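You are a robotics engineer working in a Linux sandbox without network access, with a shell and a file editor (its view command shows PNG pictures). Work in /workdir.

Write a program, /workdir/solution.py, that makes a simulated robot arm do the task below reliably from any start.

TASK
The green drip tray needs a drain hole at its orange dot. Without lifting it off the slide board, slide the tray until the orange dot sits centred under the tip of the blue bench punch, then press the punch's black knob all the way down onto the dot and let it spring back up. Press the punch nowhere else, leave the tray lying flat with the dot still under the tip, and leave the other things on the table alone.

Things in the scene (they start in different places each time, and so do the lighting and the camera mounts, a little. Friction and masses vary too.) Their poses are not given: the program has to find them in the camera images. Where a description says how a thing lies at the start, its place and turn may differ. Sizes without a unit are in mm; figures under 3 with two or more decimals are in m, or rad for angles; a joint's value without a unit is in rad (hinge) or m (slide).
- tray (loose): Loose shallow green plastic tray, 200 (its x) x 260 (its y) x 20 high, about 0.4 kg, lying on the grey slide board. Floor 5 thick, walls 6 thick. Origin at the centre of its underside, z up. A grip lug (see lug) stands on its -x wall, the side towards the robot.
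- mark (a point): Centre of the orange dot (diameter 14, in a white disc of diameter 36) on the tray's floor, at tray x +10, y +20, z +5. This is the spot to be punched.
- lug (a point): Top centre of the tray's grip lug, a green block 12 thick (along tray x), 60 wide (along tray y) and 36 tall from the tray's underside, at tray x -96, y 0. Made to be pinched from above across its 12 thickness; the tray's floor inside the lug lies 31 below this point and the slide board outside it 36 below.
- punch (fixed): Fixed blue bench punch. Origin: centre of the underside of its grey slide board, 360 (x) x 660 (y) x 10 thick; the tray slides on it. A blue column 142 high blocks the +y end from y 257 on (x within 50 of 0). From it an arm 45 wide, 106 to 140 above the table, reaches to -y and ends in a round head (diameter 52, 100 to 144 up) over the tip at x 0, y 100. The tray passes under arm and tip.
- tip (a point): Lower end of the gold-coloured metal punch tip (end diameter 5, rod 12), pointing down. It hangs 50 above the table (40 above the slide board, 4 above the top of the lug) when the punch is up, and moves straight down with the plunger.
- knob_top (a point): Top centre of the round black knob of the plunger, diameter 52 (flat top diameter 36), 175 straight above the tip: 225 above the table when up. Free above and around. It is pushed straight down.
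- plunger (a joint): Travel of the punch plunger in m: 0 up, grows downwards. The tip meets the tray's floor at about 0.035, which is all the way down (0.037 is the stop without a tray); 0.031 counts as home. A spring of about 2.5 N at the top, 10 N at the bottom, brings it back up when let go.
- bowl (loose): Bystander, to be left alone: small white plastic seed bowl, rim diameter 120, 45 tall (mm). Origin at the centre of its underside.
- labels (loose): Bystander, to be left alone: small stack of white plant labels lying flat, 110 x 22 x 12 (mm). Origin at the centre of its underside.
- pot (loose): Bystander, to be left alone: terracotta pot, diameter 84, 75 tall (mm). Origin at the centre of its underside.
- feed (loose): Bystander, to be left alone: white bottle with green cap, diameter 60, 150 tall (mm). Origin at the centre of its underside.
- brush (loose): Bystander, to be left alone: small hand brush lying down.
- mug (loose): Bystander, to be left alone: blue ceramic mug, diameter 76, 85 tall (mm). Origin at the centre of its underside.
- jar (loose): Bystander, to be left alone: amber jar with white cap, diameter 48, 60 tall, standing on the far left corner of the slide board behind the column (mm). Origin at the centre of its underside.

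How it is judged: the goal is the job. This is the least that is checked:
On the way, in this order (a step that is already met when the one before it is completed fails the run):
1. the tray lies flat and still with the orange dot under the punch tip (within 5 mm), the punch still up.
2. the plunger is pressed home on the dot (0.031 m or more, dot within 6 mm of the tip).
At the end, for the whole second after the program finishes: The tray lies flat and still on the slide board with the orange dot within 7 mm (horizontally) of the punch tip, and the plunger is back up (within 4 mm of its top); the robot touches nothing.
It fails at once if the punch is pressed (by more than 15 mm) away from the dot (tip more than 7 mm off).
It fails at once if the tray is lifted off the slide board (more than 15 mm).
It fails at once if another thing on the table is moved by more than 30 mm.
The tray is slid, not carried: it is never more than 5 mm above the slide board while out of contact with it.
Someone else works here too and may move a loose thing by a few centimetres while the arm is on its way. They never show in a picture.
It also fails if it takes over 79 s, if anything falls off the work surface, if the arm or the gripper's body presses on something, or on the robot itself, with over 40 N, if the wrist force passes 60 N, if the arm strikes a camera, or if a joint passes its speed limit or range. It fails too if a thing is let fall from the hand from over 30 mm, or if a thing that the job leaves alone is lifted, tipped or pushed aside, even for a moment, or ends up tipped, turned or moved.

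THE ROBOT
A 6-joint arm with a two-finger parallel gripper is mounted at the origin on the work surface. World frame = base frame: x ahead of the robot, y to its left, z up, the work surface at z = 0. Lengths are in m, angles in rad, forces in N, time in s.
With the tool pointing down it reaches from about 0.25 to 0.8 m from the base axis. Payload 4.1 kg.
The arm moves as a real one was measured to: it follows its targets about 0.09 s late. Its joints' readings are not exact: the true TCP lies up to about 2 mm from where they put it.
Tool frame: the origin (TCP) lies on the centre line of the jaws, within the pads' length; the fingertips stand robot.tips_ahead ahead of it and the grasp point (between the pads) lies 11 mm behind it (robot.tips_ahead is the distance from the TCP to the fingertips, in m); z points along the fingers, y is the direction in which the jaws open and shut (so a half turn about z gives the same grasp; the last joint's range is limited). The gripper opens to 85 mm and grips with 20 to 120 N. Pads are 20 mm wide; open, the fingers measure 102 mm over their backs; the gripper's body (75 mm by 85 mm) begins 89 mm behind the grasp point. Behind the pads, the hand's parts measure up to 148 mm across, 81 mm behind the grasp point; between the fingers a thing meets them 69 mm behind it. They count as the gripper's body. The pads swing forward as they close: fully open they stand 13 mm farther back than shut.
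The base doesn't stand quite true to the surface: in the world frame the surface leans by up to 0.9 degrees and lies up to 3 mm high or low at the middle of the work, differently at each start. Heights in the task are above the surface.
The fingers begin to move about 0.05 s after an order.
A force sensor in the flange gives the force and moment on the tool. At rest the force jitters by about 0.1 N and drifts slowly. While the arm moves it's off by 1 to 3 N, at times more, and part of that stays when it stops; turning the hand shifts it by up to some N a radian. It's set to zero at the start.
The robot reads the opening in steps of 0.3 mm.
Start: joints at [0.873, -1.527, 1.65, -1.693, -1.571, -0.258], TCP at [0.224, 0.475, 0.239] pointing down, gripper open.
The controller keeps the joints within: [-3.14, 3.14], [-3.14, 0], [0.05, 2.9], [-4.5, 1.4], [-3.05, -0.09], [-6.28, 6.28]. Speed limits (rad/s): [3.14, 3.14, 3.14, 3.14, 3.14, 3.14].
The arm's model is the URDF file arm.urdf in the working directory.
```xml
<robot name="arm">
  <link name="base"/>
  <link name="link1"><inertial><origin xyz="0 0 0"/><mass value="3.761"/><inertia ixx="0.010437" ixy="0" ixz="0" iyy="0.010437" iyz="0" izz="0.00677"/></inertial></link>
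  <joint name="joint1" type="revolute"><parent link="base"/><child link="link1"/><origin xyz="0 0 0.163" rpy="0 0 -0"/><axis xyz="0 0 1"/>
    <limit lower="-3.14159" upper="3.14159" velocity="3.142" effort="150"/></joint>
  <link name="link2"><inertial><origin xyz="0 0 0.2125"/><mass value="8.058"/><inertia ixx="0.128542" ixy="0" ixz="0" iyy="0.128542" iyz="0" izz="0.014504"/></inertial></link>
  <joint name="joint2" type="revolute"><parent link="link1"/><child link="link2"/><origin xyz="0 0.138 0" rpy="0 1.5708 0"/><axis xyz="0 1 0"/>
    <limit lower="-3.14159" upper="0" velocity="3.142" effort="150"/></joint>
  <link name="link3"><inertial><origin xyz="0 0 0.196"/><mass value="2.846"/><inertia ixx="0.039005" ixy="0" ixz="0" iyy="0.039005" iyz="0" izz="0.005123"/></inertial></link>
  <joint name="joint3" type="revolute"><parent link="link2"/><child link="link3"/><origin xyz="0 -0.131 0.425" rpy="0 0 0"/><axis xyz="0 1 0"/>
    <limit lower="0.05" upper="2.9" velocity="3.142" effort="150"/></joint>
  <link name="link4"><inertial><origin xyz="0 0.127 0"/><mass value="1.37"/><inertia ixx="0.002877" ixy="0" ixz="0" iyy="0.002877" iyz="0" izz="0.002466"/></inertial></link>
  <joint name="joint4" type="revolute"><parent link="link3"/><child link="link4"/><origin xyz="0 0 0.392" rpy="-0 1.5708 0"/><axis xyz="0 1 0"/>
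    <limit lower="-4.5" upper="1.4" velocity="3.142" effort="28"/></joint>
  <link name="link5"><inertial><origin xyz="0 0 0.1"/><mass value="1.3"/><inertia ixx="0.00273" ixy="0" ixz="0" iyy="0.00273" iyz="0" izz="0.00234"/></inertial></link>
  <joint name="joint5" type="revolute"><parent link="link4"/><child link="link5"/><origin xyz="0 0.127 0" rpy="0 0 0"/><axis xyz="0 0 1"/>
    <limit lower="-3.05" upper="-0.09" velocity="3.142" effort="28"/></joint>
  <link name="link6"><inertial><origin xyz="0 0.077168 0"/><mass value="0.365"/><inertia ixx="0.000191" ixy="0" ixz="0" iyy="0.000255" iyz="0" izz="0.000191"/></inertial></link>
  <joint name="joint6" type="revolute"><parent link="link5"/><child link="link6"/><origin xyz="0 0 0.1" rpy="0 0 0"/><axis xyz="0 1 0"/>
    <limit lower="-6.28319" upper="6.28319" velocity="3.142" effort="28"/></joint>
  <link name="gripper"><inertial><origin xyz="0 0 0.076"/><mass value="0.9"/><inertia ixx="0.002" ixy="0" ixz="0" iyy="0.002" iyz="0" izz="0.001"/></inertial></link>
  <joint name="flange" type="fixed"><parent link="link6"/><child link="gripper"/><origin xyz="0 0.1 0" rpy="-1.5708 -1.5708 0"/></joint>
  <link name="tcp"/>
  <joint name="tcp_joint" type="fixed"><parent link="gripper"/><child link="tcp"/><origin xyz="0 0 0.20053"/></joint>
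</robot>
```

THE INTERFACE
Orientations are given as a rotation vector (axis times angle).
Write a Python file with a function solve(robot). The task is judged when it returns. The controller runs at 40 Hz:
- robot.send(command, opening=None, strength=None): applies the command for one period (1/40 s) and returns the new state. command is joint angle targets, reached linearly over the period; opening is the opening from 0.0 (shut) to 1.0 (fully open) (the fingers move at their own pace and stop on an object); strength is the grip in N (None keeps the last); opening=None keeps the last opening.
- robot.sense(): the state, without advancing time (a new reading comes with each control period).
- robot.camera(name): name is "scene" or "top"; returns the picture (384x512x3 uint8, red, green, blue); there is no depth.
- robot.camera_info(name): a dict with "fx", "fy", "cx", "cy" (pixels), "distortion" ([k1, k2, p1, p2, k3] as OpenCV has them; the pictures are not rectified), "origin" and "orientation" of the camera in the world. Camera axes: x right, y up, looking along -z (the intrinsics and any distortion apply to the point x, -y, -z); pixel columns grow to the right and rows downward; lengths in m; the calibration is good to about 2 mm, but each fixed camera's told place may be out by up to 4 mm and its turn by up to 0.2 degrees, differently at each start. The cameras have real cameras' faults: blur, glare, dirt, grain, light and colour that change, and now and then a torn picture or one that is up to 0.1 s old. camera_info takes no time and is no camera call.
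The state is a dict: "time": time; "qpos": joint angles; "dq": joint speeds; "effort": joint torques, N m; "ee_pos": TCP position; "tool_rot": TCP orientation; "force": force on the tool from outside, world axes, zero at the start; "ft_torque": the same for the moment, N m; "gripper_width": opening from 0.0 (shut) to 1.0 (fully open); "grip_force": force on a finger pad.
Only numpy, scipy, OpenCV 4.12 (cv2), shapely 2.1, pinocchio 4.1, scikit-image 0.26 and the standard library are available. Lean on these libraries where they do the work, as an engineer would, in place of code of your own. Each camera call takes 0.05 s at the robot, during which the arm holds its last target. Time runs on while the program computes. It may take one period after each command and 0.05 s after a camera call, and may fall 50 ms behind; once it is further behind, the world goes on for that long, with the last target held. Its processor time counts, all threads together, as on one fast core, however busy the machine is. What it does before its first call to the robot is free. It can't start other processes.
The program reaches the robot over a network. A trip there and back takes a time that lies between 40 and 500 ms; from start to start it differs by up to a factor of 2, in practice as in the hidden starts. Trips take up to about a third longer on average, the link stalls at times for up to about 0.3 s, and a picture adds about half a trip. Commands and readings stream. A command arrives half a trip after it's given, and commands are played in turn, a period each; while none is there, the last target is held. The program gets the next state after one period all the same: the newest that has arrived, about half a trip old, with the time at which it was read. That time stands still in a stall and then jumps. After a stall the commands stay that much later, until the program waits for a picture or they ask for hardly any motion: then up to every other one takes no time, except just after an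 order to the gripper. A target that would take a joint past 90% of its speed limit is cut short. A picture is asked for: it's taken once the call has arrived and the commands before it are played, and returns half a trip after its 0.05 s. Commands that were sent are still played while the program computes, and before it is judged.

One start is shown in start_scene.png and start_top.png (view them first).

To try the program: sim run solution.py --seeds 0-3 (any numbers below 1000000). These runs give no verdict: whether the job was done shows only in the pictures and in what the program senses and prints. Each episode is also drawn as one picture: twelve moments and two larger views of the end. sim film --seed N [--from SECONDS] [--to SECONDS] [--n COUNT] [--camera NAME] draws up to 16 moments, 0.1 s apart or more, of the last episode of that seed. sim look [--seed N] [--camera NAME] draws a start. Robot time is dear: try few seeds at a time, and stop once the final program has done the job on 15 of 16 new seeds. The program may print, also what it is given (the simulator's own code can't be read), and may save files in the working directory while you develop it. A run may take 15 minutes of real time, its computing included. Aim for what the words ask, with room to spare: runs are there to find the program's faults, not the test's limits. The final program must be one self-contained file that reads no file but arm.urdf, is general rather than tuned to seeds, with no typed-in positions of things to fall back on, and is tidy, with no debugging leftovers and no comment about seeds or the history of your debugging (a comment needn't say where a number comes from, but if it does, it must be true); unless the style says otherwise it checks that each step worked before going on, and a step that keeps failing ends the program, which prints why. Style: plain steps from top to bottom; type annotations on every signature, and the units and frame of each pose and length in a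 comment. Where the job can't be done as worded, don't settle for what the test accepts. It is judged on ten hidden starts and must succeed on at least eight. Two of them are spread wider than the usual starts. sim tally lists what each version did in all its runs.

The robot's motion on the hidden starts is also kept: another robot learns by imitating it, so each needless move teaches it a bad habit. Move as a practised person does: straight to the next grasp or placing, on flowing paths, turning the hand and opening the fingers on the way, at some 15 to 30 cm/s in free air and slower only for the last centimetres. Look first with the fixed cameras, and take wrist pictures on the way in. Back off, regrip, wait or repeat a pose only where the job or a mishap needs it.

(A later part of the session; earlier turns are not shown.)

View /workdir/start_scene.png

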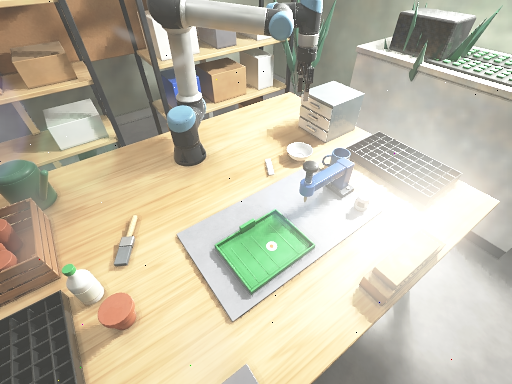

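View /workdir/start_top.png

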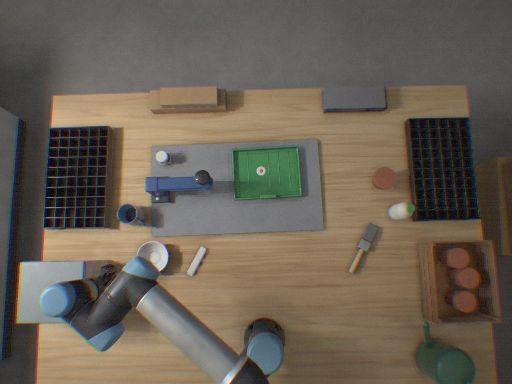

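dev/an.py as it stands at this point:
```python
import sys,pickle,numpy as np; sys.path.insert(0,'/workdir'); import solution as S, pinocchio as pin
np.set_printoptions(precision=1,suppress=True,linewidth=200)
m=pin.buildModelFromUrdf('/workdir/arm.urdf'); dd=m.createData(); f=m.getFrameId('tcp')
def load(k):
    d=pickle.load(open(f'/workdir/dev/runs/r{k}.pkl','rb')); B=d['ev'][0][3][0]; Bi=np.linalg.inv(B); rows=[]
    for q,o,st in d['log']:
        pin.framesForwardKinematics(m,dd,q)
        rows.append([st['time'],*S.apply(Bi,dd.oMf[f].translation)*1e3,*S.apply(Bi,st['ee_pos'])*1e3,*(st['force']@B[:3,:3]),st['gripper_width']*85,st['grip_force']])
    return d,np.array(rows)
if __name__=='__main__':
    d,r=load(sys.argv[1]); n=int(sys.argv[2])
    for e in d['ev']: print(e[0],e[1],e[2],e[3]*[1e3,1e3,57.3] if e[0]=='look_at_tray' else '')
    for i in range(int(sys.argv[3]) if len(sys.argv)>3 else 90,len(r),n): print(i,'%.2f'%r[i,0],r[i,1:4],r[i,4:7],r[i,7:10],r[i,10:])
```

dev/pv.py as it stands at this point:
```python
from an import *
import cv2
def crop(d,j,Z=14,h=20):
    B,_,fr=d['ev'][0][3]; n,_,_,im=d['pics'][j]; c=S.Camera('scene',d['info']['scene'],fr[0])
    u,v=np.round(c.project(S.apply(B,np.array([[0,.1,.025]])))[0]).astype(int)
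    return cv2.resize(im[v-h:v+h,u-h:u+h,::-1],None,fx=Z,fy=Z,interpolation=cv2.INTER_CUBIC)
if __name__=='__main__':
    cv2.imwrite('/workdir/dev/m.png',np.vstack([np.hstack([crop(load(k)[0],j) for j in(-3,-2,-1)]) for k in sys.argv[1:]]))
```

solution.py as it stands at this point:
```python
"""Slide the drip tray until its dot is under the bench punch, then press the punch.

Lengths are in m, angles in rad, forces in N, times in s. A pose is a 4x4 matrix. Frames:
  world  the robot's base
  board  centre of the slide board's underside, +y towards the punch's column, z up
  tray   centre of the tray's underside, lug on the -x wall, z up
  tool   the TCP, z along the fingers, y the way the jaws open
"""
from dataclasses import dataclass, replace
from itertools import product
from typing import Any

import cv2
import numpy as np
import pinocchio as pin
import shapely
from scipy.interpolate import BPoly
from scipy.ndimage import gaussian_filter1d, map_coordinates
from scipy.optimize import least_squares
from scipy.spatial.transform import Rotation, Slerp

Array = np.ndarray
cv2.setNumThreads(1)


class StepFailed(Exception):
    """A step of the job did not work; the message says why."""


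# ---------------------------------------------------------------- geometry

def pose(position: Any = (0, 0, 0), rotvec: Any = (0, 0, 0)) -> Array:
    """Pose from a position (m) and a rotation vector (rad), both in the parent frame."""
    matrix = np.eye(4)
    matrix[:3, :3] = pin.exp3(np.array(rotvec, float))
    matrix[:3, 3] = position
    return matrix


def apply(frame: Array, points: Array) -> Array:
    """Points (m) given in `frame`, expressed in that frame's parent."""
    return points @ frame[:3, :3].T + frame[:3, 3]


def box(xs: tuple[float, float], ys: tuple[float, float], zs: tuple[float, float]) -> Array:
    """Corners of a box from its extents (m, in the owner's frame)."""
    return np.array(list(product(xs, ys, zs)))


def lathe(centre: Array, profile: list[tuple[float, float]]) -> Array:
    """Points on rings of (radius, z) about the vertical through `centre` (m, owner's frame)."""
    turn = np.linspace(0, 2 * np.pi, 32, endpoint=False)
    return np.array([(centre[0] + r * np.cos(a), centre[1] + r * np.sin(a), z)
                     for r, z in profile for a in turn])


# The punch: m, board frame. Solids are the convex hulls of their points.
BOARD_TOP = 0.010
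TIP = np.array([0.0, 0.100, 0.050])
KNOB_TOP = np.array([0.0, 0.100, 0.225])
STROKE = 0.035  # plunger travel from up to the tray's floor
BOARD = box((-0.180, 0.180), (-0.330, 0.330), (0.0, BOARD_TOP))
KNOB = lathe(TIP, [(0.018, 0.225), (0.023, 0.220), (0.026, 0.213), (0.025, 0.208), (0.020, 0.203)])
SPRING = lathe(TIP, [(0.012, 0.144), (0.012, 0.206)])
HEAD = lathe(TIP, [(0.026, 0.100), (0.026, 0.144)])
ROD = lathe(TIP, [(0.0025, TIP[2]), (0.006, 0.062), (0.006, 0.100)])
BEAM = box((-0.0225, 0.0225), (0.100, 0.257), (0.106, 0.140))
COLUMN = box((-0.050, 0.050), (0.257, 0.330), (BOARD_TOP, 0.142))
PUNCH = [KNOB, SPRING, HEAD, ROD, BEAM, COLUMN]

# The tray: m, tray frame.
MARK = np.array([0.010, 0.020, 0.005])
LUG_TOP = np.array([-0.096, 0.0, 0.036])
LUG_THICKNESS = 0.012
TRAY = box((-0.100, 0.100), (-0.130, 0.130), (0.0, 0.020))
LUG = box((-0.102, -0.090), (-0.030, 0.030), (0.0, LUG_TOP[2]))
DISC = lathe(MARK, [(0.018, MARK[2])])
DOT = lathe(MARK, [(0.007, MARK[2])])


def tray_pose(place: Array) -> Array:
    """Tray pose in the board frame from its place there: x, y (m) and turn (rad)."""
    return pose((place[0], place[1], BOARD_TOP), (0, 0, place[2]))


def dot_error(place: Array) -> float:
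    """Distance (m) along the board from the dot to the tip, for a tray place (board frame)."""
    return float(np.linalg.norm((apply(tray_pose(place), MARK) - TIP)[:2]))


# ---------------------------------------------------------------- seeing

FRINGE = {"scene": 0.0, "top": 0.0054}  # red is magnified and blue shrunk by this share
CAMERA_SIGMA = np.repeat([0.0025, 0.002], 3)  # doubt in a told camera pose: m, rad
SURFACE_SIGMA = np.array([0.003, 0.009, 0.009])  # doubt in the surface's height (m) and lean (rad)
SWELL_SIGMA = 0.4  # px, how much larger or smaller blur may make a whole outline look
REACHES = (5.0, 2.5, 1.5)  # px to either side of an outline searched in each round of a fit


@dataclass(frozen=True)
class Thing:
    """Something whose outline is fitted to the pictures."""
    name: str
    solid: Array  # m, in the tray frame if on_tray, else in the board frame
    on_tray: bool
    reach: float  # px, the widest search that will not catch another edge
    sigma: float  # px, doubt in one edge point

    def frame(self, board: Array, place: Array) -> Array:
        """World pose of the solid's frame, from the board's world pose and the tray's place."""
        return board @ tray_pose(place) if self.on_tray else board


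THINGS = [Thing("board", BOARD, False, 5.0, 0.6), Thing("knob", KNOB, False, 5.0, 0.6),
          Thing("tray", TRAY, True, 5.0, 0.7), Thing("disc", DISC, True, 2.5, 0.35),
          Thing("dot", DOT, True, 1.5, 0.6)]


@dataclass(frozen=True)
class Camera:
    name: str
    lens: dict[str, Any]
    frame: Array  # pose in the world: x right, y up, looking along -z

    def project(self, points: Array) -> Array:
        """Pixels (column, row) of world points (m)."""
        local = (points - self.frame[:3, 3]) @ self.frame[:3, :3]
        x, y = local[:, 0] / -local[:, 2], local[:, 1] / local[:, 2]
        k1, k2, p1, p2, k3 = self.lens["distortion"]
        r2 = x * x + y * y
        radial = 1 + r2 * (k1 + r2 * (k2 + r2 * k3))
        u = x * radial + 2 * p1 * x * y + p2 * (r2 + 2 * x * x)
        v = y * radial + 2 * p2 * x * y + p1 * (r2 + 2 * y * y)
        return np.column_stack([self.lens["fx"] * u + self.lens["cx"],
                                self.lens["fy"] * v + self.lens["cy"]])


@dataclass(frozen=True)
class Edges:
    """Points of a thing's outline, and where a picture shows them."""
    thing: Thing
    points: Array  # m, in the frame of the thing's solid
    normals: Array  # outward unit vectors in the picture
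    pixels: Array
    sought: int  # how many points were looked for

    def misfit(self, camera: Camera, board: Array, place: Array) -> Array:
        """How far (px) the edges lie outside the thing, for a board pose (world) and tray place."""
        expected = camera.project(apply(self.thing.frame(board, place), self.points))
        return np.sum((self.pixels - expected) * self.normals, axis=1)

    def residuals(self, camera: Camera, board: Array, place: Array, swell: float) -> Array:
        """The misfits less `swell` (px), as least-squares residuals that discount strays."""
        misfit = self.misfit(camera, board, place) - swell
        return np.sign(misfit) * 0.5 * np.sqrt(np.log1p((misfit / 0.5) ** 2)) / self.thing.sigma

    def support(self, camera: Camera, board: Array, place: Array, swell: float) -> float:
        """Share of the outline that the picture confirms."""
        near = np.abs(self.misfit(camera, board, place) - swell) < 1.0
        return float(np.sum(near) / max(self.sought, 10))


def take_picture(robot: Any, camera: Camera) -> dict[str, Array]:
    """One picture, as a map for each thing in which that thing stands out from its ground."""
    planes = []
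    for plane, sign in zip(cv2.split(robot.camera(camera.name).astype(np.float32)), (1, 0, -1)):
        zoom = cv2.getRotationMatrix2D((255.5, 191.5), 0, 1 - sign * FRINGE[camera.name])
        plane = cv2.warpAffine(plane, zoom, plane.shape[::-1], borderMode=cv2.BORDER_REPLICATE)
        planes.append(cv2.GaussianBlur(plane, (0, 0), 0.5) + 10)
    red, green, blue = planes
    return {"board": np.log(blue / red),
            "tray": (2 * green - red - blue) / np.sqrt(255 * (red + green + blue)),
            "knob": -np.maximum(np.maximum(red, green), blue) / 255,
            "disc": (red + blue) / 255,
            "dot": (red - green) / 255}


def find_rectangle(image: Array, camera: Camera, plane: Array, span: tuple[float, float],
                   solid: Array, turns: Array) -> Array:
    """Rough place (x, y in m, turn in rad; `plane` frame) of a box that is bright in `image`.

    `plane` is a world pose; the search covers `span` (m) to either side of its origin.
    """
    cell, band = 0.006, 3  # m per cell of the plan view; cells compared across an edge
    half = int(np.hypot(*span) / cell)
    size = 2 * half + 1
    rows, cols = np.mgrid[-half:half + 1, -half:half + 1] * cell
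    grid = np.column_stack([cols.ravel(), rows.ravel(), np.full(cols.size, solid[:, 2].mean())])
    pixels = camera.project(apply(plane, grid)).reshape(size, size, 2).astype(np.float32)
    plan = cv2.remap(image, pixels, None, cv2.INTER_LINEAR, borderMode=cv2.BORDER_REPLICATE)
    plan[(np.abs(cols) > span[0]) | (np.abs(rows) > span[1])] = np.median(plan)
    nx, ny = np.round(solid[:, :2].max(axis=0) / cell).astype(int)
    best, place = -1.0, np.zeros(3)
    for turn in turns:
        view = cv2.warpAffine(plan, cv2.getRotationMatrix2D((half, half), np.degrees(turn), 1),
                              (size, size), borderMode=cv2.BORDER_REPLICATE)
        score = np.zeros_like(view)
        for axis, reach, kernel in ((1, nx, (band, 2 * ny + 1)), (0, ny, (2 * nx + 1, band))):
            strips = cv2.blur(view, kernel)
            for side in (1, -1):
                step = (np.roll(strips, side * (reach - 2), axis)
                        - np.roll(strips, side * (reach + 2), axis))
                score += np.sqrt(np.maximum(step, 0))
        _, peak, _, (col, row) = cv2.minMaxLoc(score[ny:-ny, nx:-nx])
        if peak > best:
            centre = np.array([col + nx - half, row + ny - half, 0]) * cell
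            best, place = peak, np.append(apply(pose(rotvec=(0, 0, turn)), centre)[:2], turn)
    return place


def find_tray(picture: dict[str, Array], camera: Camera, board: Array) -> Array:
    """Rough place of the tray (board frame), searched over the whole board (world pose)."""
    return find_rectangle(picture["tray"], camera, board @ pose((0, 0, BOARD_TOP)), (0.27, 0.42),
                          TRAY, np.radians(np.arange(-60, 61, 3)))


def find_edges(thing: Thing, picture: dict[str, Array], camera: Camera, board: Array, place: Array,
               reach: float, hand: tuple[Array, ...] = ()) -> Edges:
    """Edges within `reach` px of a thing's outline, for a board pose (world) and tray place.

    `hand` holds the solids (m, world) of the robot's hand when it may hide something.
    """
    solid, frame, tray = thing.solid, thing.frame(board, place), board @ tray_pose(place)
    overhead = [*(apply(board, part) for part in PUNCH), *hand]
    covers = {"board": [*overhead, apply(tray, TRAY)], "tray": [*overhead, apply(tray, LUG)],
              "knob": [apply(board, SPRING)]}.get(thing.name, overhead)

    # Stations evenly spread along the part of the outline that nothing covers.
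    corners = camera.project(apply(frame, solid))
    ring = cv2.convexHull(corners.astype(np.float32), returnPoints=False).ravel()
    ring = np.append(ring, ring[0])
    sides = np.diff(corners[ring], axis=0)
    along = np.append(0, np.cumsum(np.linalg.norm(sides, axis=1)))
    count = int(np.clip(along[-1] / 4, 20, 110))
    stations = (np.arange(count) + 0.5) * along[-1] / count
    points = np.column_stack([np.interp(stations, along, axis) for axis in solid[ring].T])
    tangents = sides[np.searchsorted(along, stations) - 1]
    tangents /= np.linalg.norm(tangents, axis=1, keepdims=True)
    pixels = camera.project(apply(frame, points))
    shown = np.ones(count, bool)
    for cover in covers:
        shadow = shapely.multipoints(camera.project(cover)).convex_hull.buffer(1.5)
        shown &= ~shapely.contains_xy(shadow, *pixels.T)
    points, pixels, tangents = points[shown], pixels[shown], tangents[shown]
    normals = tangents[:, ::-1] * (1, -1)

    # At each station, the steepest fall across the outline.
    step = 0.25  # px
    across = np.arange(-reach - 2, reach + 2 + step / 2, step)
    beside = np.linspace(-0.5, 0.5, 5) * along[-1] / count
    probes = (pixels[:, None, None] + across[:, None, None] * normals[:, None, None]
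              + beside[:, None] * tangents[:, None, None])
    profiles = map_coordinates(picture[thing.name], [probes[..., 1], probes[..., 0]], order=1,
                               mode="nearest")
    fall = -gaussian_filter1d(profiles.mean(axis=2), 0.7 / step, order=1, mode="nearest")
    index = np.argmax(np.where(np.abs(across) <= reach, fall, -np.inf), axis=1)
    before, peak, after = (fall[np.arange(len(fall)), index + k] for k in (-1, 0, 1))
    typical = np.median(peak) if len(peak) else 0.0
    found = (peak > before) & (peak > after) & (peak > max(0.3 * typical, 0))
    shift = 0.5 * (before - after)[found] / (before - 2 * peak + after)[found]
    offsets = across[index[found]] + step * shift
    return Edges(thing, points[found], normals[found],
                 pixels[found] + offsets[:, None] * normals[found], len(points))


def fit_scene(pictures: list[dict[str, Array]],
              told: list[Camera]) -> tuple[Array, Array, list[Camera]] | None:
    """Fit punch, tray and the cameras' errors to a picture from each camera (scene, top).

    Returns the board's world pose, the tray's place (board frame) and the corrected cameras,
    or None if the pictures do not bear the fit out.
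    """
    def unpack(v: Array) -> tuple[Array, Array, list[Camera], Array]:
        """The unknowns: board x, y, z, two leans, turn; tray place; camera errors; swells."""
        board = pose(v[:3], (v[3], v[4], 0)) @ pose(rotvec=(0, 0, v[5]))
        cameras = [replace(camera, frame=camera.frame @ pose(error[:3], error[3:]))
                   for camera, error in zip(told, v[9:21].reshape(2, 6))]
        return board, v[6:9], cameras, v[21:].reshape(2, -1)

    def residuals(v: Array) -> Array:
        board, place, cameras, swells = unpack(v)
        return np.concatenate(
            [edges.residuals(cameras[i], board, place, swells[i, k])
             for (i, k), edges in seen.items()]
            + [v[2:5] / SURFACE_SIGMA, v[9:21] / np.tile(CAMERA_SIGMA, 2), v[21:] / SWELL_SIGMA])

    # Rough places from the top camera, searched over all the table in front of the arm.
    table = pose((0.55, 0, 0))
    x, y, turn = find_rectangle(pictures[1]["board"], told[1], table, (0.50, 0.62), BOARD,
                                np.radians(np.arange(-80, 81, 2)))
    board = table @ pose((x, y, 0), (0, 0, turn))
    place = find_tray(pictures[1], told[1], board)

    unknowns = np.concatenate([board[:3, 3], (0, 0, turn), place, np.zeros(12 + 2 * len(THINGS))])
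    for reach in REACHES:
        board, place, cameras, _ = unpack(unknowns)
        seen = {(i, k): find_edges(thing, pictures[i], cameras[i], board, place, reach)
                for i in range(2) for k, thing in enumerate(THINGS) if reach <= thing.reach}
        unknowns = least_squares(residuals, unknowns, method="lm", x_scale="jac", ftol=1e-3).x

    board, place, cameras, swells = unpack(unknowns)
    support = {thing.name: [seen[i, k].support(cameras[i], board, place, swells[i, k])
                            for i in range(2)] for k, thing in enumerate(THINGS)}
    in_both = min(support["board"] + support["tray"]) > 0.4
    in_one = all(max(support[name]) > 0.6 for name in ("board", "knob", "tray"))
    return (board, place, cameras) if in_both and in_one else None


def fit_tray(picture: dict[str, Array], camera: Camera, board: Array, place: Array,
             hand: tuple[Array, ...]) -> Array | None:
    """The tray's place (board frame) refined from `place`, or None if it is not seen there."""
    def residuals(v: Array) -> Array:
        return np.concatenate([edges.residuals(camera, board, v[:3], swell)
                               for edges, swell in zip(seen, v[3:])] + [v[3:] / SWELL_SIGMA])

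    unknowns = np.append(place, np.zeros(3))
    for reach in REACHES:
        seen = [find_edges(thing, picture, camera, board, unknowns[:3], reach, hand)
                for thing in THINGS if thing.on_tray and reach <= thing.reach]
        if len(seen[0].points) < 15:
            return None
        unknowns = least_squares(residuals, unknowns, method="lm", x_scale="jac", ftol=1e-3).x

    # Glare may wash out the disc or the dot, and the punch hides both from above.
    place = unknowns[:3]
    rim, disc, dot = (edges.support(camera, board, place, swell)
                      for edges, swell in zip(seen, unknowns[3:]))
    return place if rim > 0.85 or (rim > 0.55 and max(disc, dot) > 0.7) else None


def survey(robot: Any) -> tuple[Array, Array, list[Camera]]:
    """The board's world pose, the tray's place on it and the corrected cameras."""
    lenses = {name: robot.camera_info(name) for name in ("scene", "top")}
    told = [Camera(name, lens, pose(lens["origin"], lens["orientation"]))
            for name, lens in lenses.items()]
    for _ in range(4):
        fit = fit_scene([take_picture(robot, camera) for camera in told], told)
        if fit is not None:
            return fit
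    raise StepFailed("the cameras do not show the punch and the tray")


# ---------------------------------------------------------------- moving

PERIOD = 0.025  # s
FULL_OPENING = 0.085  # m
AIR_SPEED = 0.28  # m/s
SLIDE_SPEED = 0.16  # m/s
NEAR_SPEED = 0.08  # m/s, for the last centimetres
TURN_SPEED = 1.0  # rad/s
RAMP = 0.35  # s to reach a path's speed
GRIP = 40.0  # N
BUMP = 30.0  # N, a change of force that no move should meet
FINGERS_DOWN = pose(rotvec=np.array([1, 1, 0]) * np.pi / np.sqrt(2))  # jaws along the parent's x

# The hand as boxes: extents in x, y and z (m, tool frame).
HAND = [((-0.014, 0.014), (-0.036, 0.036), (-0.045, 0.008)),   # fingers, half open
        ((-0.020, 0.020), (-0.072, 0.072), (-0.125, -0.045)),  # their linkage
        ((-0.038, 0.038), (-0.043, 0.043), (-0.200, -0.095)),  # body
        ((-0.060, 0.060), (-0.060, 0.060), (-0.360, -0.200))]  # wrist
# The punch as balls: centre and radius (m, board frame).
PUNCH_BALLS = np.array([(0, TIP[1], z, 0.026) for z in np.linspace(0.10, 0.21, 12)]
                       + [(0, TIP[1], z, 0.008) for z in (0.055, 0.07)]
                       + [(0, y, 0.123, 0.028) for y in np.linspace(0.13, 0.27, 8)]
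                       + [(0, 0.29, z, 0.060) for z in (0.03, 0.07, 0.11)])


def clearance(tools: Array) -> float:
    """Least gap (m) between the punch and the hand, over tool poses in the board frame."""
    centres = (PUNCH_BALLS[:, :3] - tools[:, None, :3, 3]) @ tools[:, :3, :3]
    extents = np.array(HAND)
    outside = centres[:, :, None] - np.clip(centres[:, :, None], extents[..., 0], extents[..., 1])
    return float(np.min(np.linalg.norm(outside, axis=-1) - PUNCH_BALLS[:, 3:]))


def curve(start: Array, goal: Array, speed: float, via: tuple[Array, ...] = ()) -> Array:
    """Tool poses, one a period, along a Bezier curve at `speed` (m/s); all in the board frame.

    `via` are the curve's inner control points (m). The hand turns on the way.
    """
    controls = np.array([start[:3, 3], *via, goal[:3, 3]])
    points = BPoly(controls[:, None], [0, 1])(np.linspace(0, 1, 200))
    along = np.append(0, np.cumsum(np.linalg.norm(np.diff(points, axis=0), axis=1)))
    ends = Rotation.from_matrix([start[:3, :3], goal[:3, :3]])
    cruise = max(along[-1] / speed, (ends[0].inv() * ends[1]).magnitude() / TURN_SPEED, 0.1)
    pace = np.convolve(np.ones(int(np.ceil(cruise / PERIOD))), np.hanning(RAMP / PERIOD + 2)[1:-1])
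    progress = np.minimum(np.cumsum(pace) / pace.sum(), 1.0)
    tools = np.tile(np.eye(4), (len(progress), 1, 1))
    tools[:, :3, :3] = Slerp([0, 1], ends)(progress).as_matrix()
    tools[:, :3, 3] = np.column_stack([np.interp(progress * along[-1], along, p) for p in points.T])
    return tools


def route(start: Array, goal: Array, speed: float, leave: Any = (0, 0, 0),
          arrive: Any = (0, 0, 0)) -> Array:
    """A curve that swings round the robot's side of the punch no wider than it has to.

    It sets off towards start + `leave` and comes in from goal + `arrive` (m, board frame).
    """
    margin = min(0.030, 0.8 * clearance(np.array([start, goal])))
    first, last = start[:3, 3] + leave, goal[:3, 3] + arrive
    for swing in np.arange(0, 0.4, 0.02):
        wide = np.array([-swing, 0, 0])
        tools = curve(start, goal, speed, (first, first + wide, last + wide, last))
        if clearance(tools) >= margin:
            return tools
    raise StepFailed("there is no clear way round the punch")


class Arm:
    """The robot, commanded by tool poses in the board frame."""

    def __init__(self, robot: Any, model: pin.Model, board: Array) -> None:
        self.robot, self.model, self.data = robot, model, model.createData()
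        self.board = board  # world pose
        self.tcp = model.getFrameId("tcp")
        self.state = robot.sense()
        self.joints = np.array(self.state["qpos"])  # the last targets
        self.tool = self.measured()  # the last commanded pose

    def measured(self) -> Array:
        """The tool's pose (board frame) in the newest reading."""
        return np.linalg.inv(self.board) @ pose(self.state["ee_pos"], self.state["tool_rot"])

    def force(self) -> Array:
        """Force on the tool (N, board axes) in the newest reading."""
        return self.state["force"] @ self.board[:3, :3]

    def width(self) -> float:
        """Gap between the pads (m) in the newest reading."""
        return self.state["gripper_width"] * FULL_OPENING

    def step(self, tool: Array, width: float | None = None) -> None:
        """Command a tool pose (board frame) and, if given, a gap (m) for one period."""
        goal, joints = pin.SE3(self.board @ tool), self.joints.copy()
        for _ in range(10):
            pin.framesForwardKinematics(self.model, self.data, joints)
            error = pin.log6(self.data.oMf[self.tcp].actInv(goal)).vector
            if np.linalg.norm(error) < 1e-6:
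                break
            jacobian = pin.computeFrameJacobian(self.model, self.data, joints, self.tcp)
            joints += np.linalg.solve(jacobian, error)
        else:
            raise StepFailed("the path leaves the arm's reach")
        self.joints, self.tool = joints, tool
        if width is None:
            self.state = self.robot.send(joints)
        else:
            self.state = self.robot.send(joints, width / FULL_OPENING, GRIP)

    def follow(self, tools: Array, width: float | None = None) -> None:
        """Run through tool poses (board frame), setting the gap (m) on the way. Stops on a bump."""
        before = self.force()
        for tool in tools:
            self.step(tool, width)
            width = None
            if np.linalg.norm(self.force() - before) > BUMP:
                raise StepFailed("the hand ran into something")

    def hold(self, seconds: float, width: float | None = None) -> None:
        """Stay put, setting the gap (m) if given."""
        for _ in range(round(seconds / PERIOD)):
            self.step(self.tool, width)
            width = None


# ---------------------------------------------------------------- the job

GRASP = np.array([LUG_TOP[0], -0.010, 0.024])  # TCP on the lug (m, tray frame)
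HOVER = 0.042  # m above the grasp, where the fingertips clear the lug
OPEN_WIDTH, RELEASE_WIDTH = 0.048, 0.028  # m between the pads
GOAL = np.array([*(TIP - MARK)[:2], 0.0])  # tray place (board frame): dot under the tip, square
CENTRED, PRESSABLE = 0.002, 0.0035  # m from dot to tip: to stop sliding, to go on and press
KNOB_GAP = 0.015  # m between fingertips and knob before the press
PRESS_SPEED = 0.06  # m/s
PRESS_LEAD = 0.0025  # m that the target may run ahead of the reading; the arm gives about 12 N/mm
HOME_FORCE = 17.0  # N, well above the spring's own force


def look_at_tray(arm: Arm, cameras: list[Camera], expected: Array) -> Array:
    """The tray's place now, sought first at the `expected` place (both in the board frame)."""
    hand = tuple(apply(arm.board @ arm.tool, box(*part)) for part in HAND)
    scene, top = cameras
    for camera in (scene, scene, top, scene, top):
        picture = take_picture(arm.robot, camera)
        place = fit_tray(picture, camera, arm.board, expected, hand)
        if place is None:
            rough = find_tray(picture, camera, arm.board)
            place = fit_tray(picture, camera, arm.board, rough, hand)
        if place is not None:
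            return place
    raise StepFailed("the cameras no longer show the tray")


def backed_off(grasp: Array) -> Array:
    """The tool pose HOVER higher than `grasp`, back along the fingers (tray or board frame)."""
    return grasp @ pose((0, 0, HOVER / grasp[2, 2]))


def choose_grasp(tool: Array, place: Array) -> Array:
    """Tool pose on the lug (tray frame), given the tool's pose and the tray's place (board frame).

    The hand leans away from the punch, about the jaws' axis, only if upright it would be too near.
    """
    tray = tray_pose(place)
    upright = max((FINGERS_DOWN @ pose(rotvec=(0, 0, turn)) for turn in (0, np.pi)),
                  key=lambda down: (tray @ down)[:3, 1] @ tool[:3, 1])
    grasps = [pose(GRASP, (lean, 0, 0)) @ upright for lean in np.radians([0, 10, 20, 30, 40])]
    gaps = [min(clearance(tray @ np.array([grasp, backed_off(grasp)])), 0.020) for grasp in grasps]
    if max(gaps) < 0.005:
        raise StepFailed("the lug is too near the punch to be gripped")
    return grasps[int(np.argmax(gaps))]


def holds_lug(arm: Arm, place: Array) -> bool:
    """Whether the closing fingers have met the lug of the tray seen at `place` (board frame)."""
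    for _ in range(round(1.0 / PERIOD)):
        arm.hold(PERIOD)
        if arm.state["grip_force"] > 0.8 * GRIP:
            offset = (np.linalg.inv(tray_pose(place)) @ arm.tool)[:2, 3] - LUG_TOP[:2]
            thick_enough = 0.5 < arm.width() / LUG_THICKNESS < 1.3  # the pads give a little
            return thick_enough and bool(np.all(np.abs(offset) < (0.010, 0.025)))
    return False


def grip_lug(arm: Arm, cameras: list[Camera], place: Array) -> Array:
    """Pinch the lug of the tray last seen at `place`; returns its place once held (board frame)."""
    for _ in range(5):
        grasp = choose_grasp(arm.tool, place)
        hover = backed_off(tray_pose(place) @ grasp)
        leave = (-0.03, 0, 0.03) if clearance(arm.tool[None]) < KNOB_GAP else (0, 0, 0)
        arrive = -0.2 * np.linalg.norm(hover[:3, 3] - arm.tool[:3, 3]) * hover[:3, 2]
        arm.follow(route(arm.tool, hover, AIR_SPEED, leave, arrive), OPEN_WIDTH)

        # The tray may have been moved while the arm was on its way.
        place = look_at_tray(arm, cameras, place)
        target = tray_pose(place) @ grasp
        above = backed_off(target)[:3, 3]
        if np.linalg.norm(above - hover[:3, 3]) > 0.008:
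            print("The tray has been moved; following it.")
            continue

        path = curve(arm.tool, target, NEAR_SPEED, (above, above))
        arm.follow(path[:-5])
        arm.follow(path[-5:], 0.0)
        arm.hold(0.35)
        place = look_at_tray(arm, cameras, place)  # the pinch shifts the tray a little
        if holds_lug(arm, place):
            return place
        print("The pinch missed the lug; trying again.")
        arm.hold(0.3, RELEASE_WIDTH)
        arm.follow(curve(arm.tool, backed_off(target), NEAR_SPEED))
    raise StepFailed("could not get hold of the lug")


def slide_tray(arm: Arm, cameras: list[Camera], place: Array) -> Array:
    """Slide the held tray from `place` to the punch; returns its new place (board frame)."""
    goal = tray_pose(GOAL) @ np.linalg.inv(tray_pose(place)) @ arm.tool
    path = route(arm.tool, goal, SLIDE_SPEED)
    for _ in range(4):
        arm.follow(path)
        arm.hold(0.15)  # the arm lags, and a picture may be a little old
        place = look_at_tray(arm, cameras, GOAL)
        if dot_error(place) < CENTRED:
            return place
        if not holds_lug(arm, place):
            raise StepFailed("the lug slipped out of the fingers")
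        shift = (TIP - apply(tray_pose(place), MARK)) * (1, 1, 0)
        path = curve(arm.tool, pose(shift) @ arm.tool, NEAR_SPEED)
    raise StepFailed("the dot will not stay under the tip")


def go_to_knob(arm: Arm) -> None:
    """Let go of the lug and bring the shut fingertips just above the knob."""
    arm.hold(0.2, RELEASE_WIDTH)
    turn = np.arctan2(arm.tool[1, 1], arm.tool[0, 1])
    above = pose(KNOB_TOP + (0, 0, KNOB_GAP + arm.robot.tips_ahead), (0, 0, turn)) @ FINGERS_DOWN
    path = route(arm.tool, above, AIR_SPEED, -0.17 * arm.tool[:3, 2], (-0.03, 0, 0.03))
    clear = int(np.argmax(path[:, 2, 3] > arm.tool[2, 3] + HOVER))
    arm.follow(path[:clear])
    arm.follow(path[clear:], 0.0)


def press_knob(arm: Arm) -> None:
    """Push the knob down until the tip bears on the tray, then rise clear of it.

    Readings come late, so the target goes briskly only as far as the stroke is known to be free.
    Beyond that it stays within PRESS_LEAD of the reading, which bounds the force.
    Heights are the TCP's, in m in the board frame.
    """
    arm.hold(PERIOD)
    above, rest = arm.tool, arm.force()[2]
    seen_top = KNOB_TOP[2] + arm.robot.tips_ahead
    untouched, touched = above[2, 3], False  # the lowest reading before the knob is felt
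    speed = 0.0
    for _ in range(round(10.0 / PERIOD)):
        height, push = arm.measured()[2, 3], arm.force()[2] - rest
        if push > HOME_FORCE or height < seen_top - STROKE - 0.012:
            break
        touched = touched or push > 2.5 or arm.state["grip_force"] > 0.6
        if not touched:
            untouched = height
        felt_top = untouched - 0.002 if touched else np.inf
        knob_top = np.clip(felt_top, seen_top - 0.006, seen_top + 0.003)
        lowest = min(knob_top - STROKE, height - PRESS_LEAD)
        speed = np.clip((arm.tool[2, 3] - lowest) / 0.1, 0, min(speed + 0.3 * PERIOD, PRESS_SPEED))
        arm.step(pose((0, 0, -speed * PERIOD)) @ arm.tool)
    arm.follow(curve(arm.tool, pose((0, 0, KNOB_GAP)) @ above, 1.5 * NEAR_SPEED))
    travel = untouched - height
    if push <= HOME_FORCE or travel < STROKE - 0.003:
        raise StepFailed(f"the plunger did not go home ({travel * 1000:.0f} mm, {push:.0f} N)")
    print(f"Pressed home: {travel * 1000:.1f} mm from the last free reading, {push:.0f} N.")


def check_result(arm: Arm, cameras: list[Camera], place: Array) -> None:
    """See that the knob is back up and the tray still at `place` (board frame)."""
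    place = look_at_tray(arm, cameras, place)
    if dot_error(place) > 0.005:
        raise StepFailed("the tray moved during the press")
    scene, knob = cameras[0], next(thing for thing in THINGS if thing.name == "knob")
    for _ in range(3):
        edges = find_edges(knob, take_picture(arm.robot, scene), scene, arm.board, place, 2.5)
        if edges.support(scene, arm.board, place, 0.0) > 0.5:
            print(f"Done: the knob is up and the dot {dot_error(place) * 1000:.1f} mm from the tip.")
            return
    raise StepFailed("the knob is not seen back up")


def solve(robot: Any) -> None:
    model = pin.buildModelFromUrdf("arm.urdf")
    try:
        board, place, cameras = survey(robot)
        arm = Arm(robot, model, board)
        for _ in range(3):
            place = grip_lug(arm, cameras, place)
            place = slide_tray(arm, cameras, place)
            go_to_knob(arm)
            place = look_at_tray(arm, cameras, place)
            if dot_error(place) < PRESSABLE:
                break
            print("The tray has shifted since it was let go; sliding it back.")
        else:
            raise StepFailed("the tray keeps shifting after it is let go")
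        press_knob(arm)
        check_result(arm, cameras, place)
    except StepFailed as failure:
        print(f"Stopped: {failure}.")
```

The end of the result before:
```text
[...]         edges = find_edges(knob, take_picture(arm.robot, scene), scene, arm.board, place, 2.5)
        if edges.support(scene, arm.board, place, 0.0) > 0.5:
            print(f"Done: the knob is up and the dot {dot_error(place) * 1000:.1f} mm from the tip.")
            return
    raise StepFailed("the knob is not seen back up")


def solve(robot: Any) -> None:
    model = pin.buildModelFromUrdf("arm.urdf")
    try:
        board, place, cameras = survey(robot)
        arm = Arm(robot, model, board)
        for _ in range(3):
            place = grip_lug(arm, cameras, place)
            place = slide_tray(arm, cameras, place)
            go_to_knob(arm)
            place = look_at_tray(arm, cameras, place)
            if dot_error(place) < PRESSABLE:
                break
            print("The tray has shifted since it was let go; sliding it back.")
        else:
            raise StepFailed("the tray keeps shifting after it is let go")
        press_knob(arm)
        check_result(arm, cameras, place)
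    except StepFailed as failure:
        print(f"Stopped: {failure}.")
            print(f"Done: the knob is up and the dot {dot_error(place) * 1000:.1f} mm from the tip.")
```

```bash
cd /workdir; python3 - <<'E'
s=open('solution.py').read()
def rep(a,b):
    global s
    assert s.count(a)==1,a
    s=s.replace(a,b)
rep("BUMP = 30.0  # N, a change of force that no move should meet","BUMP = 25.0  # N, a rise in force that no move should meet")
rep("        before = self.force()\n","        limit = np.linalg.norm(self.force()) + BUMP\n")
rep("np.linalg.norm(self.force() - before) > BUMP","np.linalg.norm(self.force()) > limit")
rep("""    arm.follow(curve(arm.tool, pose((0, 0, KNOB_GAP)) @ above, 1.5 * NEAR_SPEED))
""","""    for tool in curve(arm.tool, pose((0, 0, KNOB_GAP)) @ above, 1.5 * NEAR_SPEED):
        arm.step(tool)  # rise whatever the force reads
""")
rep("(scene, scene, top, scene, top):","(scene, scene, top) * 3:")
rep("cv2.getRotationMatrix2D((255.5, 191.5), 0,","cv2.getRotationMatrix2D(centre, 0,")
rep("    planes = []\n",'    planes, centre = [], (camera.lens["cx"], camera.lens["cy"])\n')
rep('f"Done: the knob is up and the dot {','f"Done: knob up, dot {')
rep("    table = pose((0.55, 0, 0))\n","    table = pose((0.55, 0, 0))  # middle of the searched area: m, world\n")
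rep("""        grasp = choose_grasp(arm.tool, place)
        hover""","""        # Come in along the fingers; from the knob, first rise off it (m, board frame).
        grasp = choose_grasp(arm.tool, place)
        hover""")
rep("""        path = curve(arm.tool, target, NEAR_SPEED, (above, above))
""","""        # Go down astride the lug; the fingers start closing as the hand settles.
        path = curve(arm.tool, target, NEAR_SPEED, (above, above))
""")
rep("""    path = route(arm.tool, above, AIR_SPEED, -0.17""","""
    # Draw back along the fingers, shut them once off the lug and arc over (m, board frame).
    path = route(arm.tool, above, AIR_SPEED, -0.17""")
rep("""def solve(robot: Any) -> None:
""",'''def solve(robot: Any) -> None:
    """Look, pinch the lug, slide the dot under the tip, press the knob and check the result."""
''')
rep("""class Camera:
""",'''class Camera:
    """A fixed camera: its lens data (px) and where it stands."""
''')
rep("tips_ahead), (0, 0, turn))","tips_ahead), (0, 0, turn))")
open('solution.py','w').write(s)
E
awk 'length>100' solution.py; OMP_NUM_THREADS=1 python3 dev/dry.py | tail -5
cat > dev/pv.py <<'E'
from an import *
import cv2,glob
o=[]
for fn in sorted(glob.glob('runs/*')):
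    k=fn[6:-4]; d,_=load(k); B,_,fr=d['ev'][0][3]; c=S.Camera('scene',d['info']['scene'],fr[0]); Z=11;h=16
    im=np.mean([p[3] for p in d['pics'][-2:]],0).astype('u1')
    a=cv2.resize(im[...,::-1],None,fx=Z,fy=Z,interpolation=cv2.INTER_CUBIC); P=lambda p:np.round((p+.5)*Z-.5).astype(np.int32)
    cv2.polylines(a,[cv2.convexHull(P(c.project(S.apply(B,S.ROD))))],True,(255,0,255),1)
    u,v=P(c.project(S.apply(B,np.array([[0,.1,.015]]))))[0]; cv2.drawMarker(a,(int(u),int(v)),(0,0,0),cv2.MARKER_CROSS,14,1)
    a=a[v-240:v+110,u-150:u+150].copy(); cv2.putText(a,k,(3,345),0,.5,(0,0,255)); o.append(a)
o+=[o[0]*0]*(15-len(o)); cv2.imwrite('m.png',np.vstack([np.hstack(o[i:i+5]) for i in(0,5,10)]))
E
cd dev; python3 pv.py
```

View /workdir/dev/m.png

```text
lean qd rmin q3min q3max approach slide lift clear zmax
[[ 0.     0.803  0.217  0.815  1.768  1.109  1.     0.301  0.009  0.262]
 [ 0.     1.086  0.398  1.428  2.183  1.125  1.     0.303  0.009  0.264]
 [ 0.     1.366  0.457  1.65   2.428  1.16   1.     0.303  0.009  0.264]
 [40.     2.133  0.51   1.65   2.691  1.328  1.167  0.337  0.032  0.264]]
```

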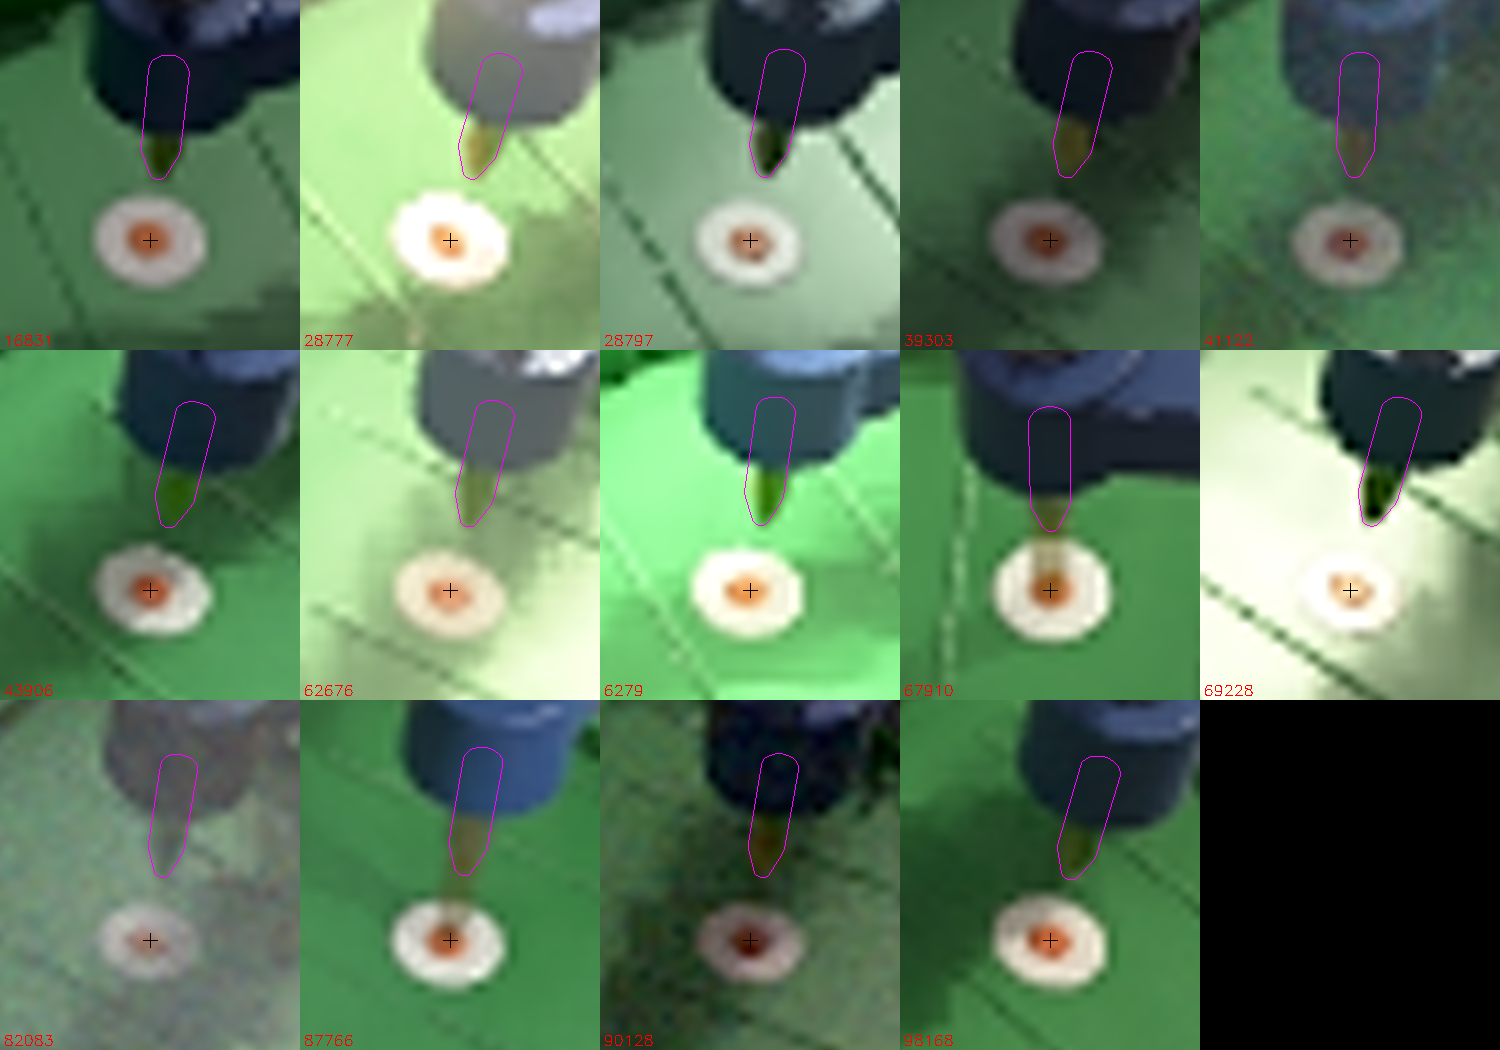

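```bash
cd /workdir; sim run solution.py --seeds 300-307 | grep -v drawn
```

```text
seed 300: ran (14.4 s, 0.26 s of it while the program computed)
  peaks (forces smoothed over 0.04 s; joint_speed as a share of its limit): {'wrist_N': 30.88, 'joint_speed': 0.33}
  printed:
    Pressed home: 38.2 mm from the last free reading, 17 N.
    Done: knob up, dot 0.2 mm from the tip.
seed 301: ran (13.86 s, 0.27 s of it while the program computed)
  peaks (forces smoothed over 0.04 s; joint_speed as a share of its limit): {'wrist_N': 26.58, 'joint_speed': 0.29}
  printed:
    Pressed home: 35.6 mm from the last free reading, 17 N.
    Done: knob up, dot 0.4 mm from the tip.
seed 302: ran (15.78 s, 0.28 s of it while the program computed)
  peaks (forces smoothed over 0.04 s; joint_speed as a share of its limit): {'wrist_N': 21.92, 'joint_speed': 0.31}
  printed:
    Pressed home: 35.3 mm from the last free reading, 17 N.
    Done: knob up, dot 0.1 mm from the tip.
seed 303: ran (16.27 s, 0.25 s of it while the program computed)
  peaks (forces smoothed over 0.04 s; joint_speed as a share of its limit): {'wrist_N': 25.43, 'joint_speed': 0.32}
  printed:
    Pressed home: 39.2 mm from the last free reading, 18 N.
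    Done: knob up, dot 1.3 mm from the tip.
seed 304: ran (16.6 s, 0.24 s of it while the program computed)
  peaks (forces smoothed over 0.04 s; joint_speed as a share of its limit): {'wrist_N': 27.49, 'joint_speed': 0.3}
  printed:
    Pressed home: 36.2 mm from the last free reading, 18 N.
    Done: knob up, dot 1.0 mm from the tip.
seed 305: ran (14.97 s, 0.23 s of it while the program computed)
  peaks (forces smoothed over 0.04 s; joint_speed as a share of its limit): {'wrist_N': 27.55, 'joint_speed': 0.33}
  printed:
    Pressed home: 35.7 mm from the last free reading, 17 N.
    Done: knob up, dot 0.9 mm from the tip.
seed 306: ran (15.28 s, 0.25 s of it while the program computed)
  peaks (forces smoothed over 0.04 s; joint_speed as a share of its limit): {'wrist_N': 24.94, 'joint_speed': 0.29}
  printed:
    Pressed home: 35.3 mm from the last free reading, 18 N.
    Done: knob up, dot 1.3 mm from the tip.
seed 307: ran (15.04 s, 0.27 s of it while the program computed)
  peaks (forces smoothed over 0.04 s; joint_speed as a share of its limit): {'wrist_N': 27.93, 'joint_speed': 0.3}
  printed:
    Pressed home: 37.2 mm from the last free reading, 17 N.
    Done: knob up, dot 1.1 mm from the tip.
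8 run
```

```bash
cd /workdir; sim run solution.py --seeds 308-315 | grep -v drawn; sim tally solution.py; python3 -c "
import cv2,glob,numpy as np
I=[cv2.imread(glob.glob(f'pics/film_*_{s}.png')[-1]) for s in range(300,316)]
I=[i[-450:,600:][90:400,90:540] for i in I]
cv2.imwrite('dev/m.png',np.vstack([np.hstack(I[i:i+4]) for i in range(0,16,4)]))"
```

View /workdir/dev/m.png

```text
seed 308: ran (15.35 s, 0.28 s of it while the program computed)
  peaks (forces smoothed over 0.04 s; joint_speed as a share of its limit): {'wrist_N': 25.63, 'joint_speed': 0.32}
  printed:
    Pressed home: 35.6 mm from the last free reading, 18 N.
    Done: knob up, dot 0.6 mm from the tip.
seed 309: ran (15.17 s, 0.29 s of it while the program computed)
  peaks (forces smoothed over 0.04 s; joint_speed as a share of its limit): {'wrist_N': 26.28, 'joint_speed': 0.37}
  printed:
    Pressed home: 36.6 mm from the last free reading, 18 N.
    Done: knob up, dot 0.7 mm from the tip.
seed 310: ran (15.56 s, 0.24 s of it while the program computed)
  peaks (forces smoothed over 0.04 s; joint_speed as a share of its limit): {'wrist_N': 31.44, 'joint_speed': 0.32}
  printed:
    Pressed home: 36.2 mm from the last free reading, 18 N.
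    Done: knob up, dot 0.2 mm from the tip.
seed 311: ran (14.0 s, 0.24 s of it while the program computed)
  peaks (forces smoothed over 0.04 s; joint_speed as a share of its limit): {'wrist_N': 25.12, 'joint_speed': 0.33}
  printed:
    Pressed home: 36.6 mm from the last free reading, 17 N.
    Done: knob up, dot 1.4 mm from the tip.
seed 312: ran (13.93 s, 0.25 s of it while the program computed)
  peaks (forces smoothed over 0.04 s; joint_speed as a share of its limit): {'wrist_N': 25.87, 'joint_speed': 0.32}
  printed:
    Pressed home: 35.5 mm from the last free reading, 18 N.
    Done: knob up, dot 0.9 mm from the tip.
seed 313: ran (15.69 s, 0.23 s of it while the program computed)
  peaks (forces smoothed over 0.04 s; joint_speed as a share of its limit): {'wrist_N': 27.38, 'joint_speed': 0.34}
  printed:
    Pressed home: 35.5 mm from the last free reading, 20 N.
    Done: knob up, dot 0.3 mm from the tip.
seed 314: ran (14.61 s, 0.22 s of it while the program computed)
  peaks (forces smoothed over 0.04 s; joint_speed as a share of its limit): {'wrist_N': 32.69, 'joint_speed': 0.39}
  printed:
    Pressed home: 36.1 mm from the last free reading, 18 N.
    Done: knob up, dot 1.2 mm from the tip.
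seed 315: ran (15.37 s, 0.25 s of it while the program computed)
  peaks (forces smoothed over 0.04 s; joint_speed as a share of its limit): {'wrist_N': 28.94, 'joint_speed': 0.29}
  printed:
    Pressed home: 36.0 mm from the last free reading, 18 N.
    Done: knob up, dot 0.7 mm from the tip.
8 run
version 1, dev/cap.py: 6 runs, on seeds 1-6; peak wrist force 0 N, highest fall 0 mm, largest shift of a thing to be left alone 0 mm
version 2, dev/trial.py: 2 runs, on seeds 1-2; peak wrist force 29 N, highest fall 0 mm, largest shift of a thing to be left alone 0 mm
version 3, dev/trial.py: 4 runs, on seeds 104,110,126,128; peak wrist force 30 N, highest fall 0 mm, largest shift of a thing to be left alone 0 mm
version 4, dev/trial.py: 8 runs, on seeds 118,126,200-205; peak wrist force 31 N, highest fall 0 mm, largest shift of a thing to be left alone 0 mm
version 5, dev/faulttrial.py: 1 runs, on seeds 206; peak wrist force 30 N, highest fall 0 mm, largest shift of a thing to be left alone 0 mm
version 6, solution.py as it stands: 16 runs, on seeds 300-315; peak wrist force 33 N, highest fall 0 mm, largest shift of a thing to be left alone 0 mm
```

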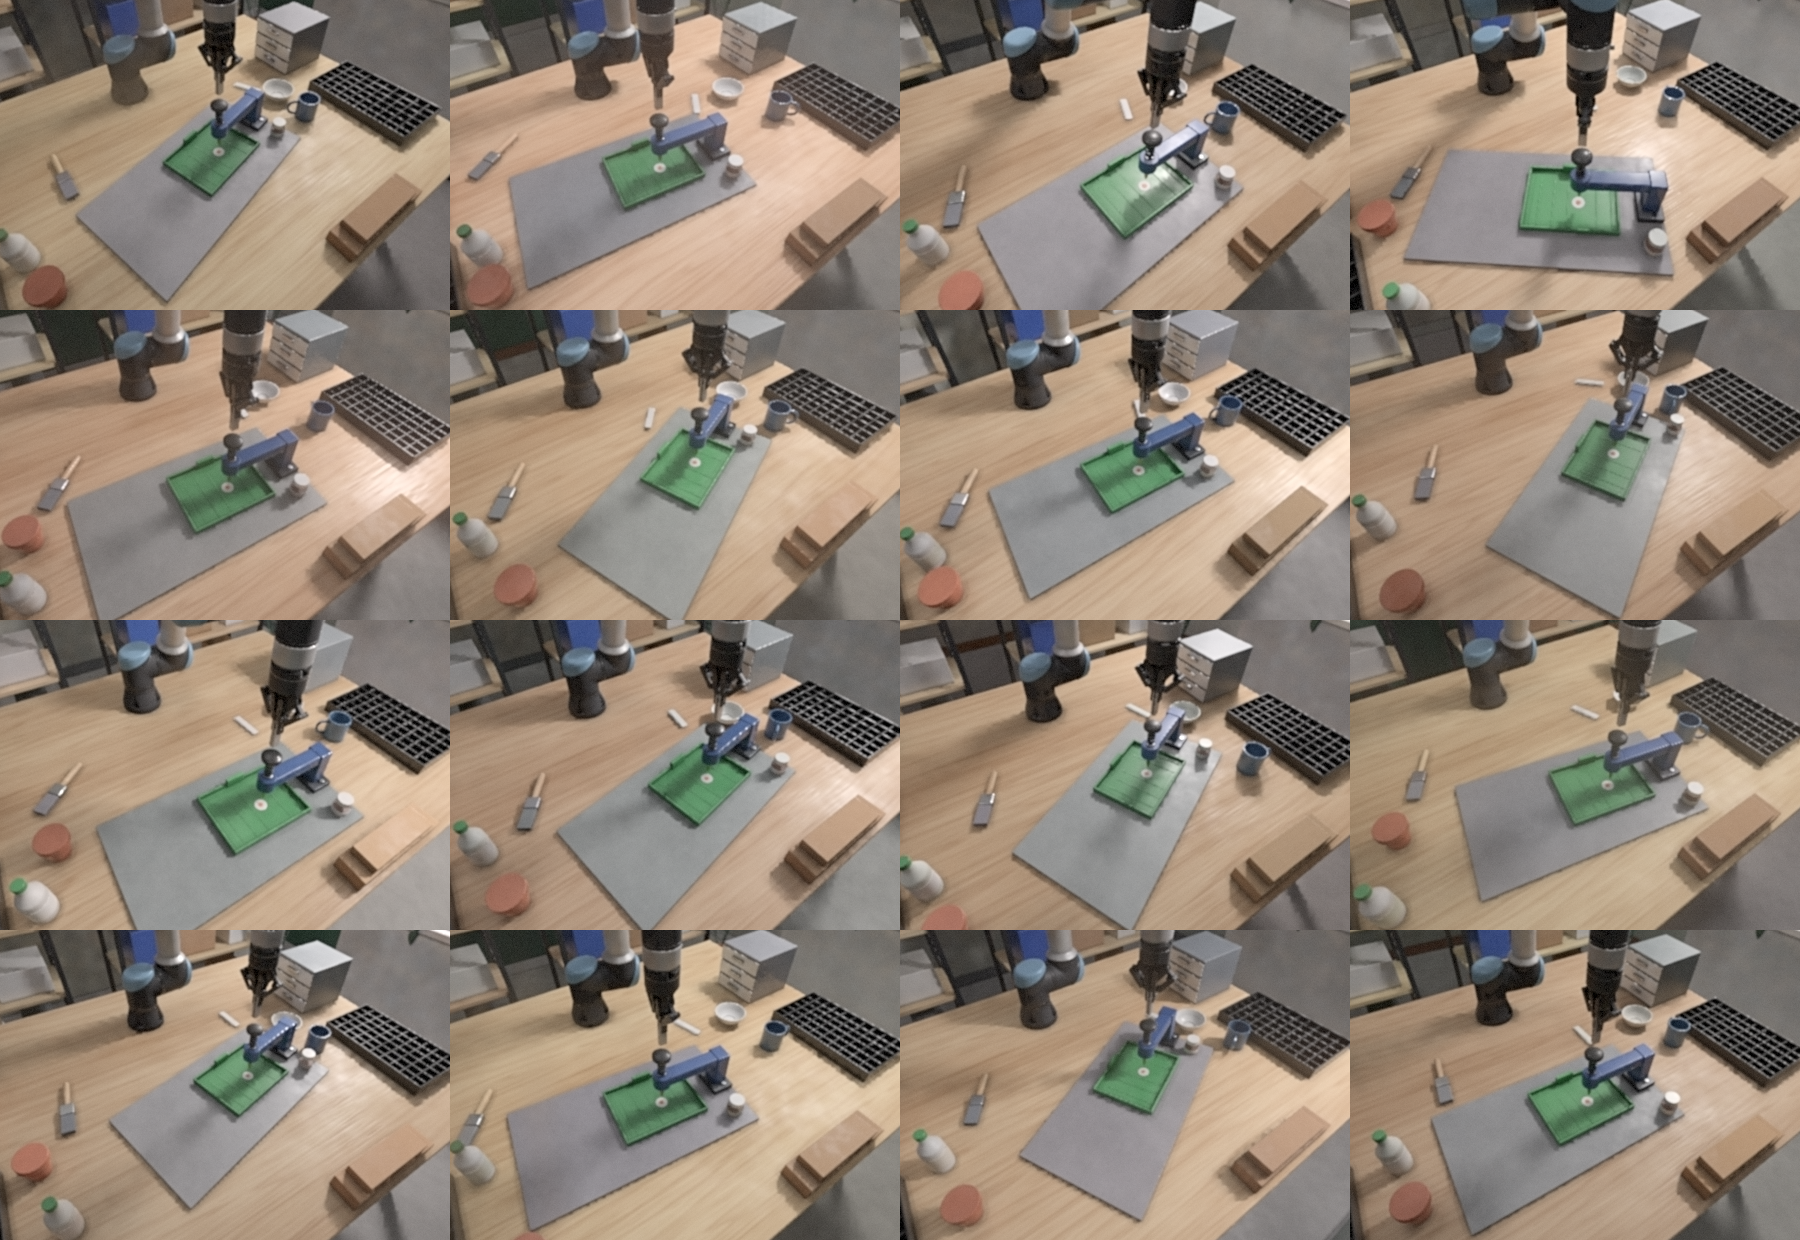

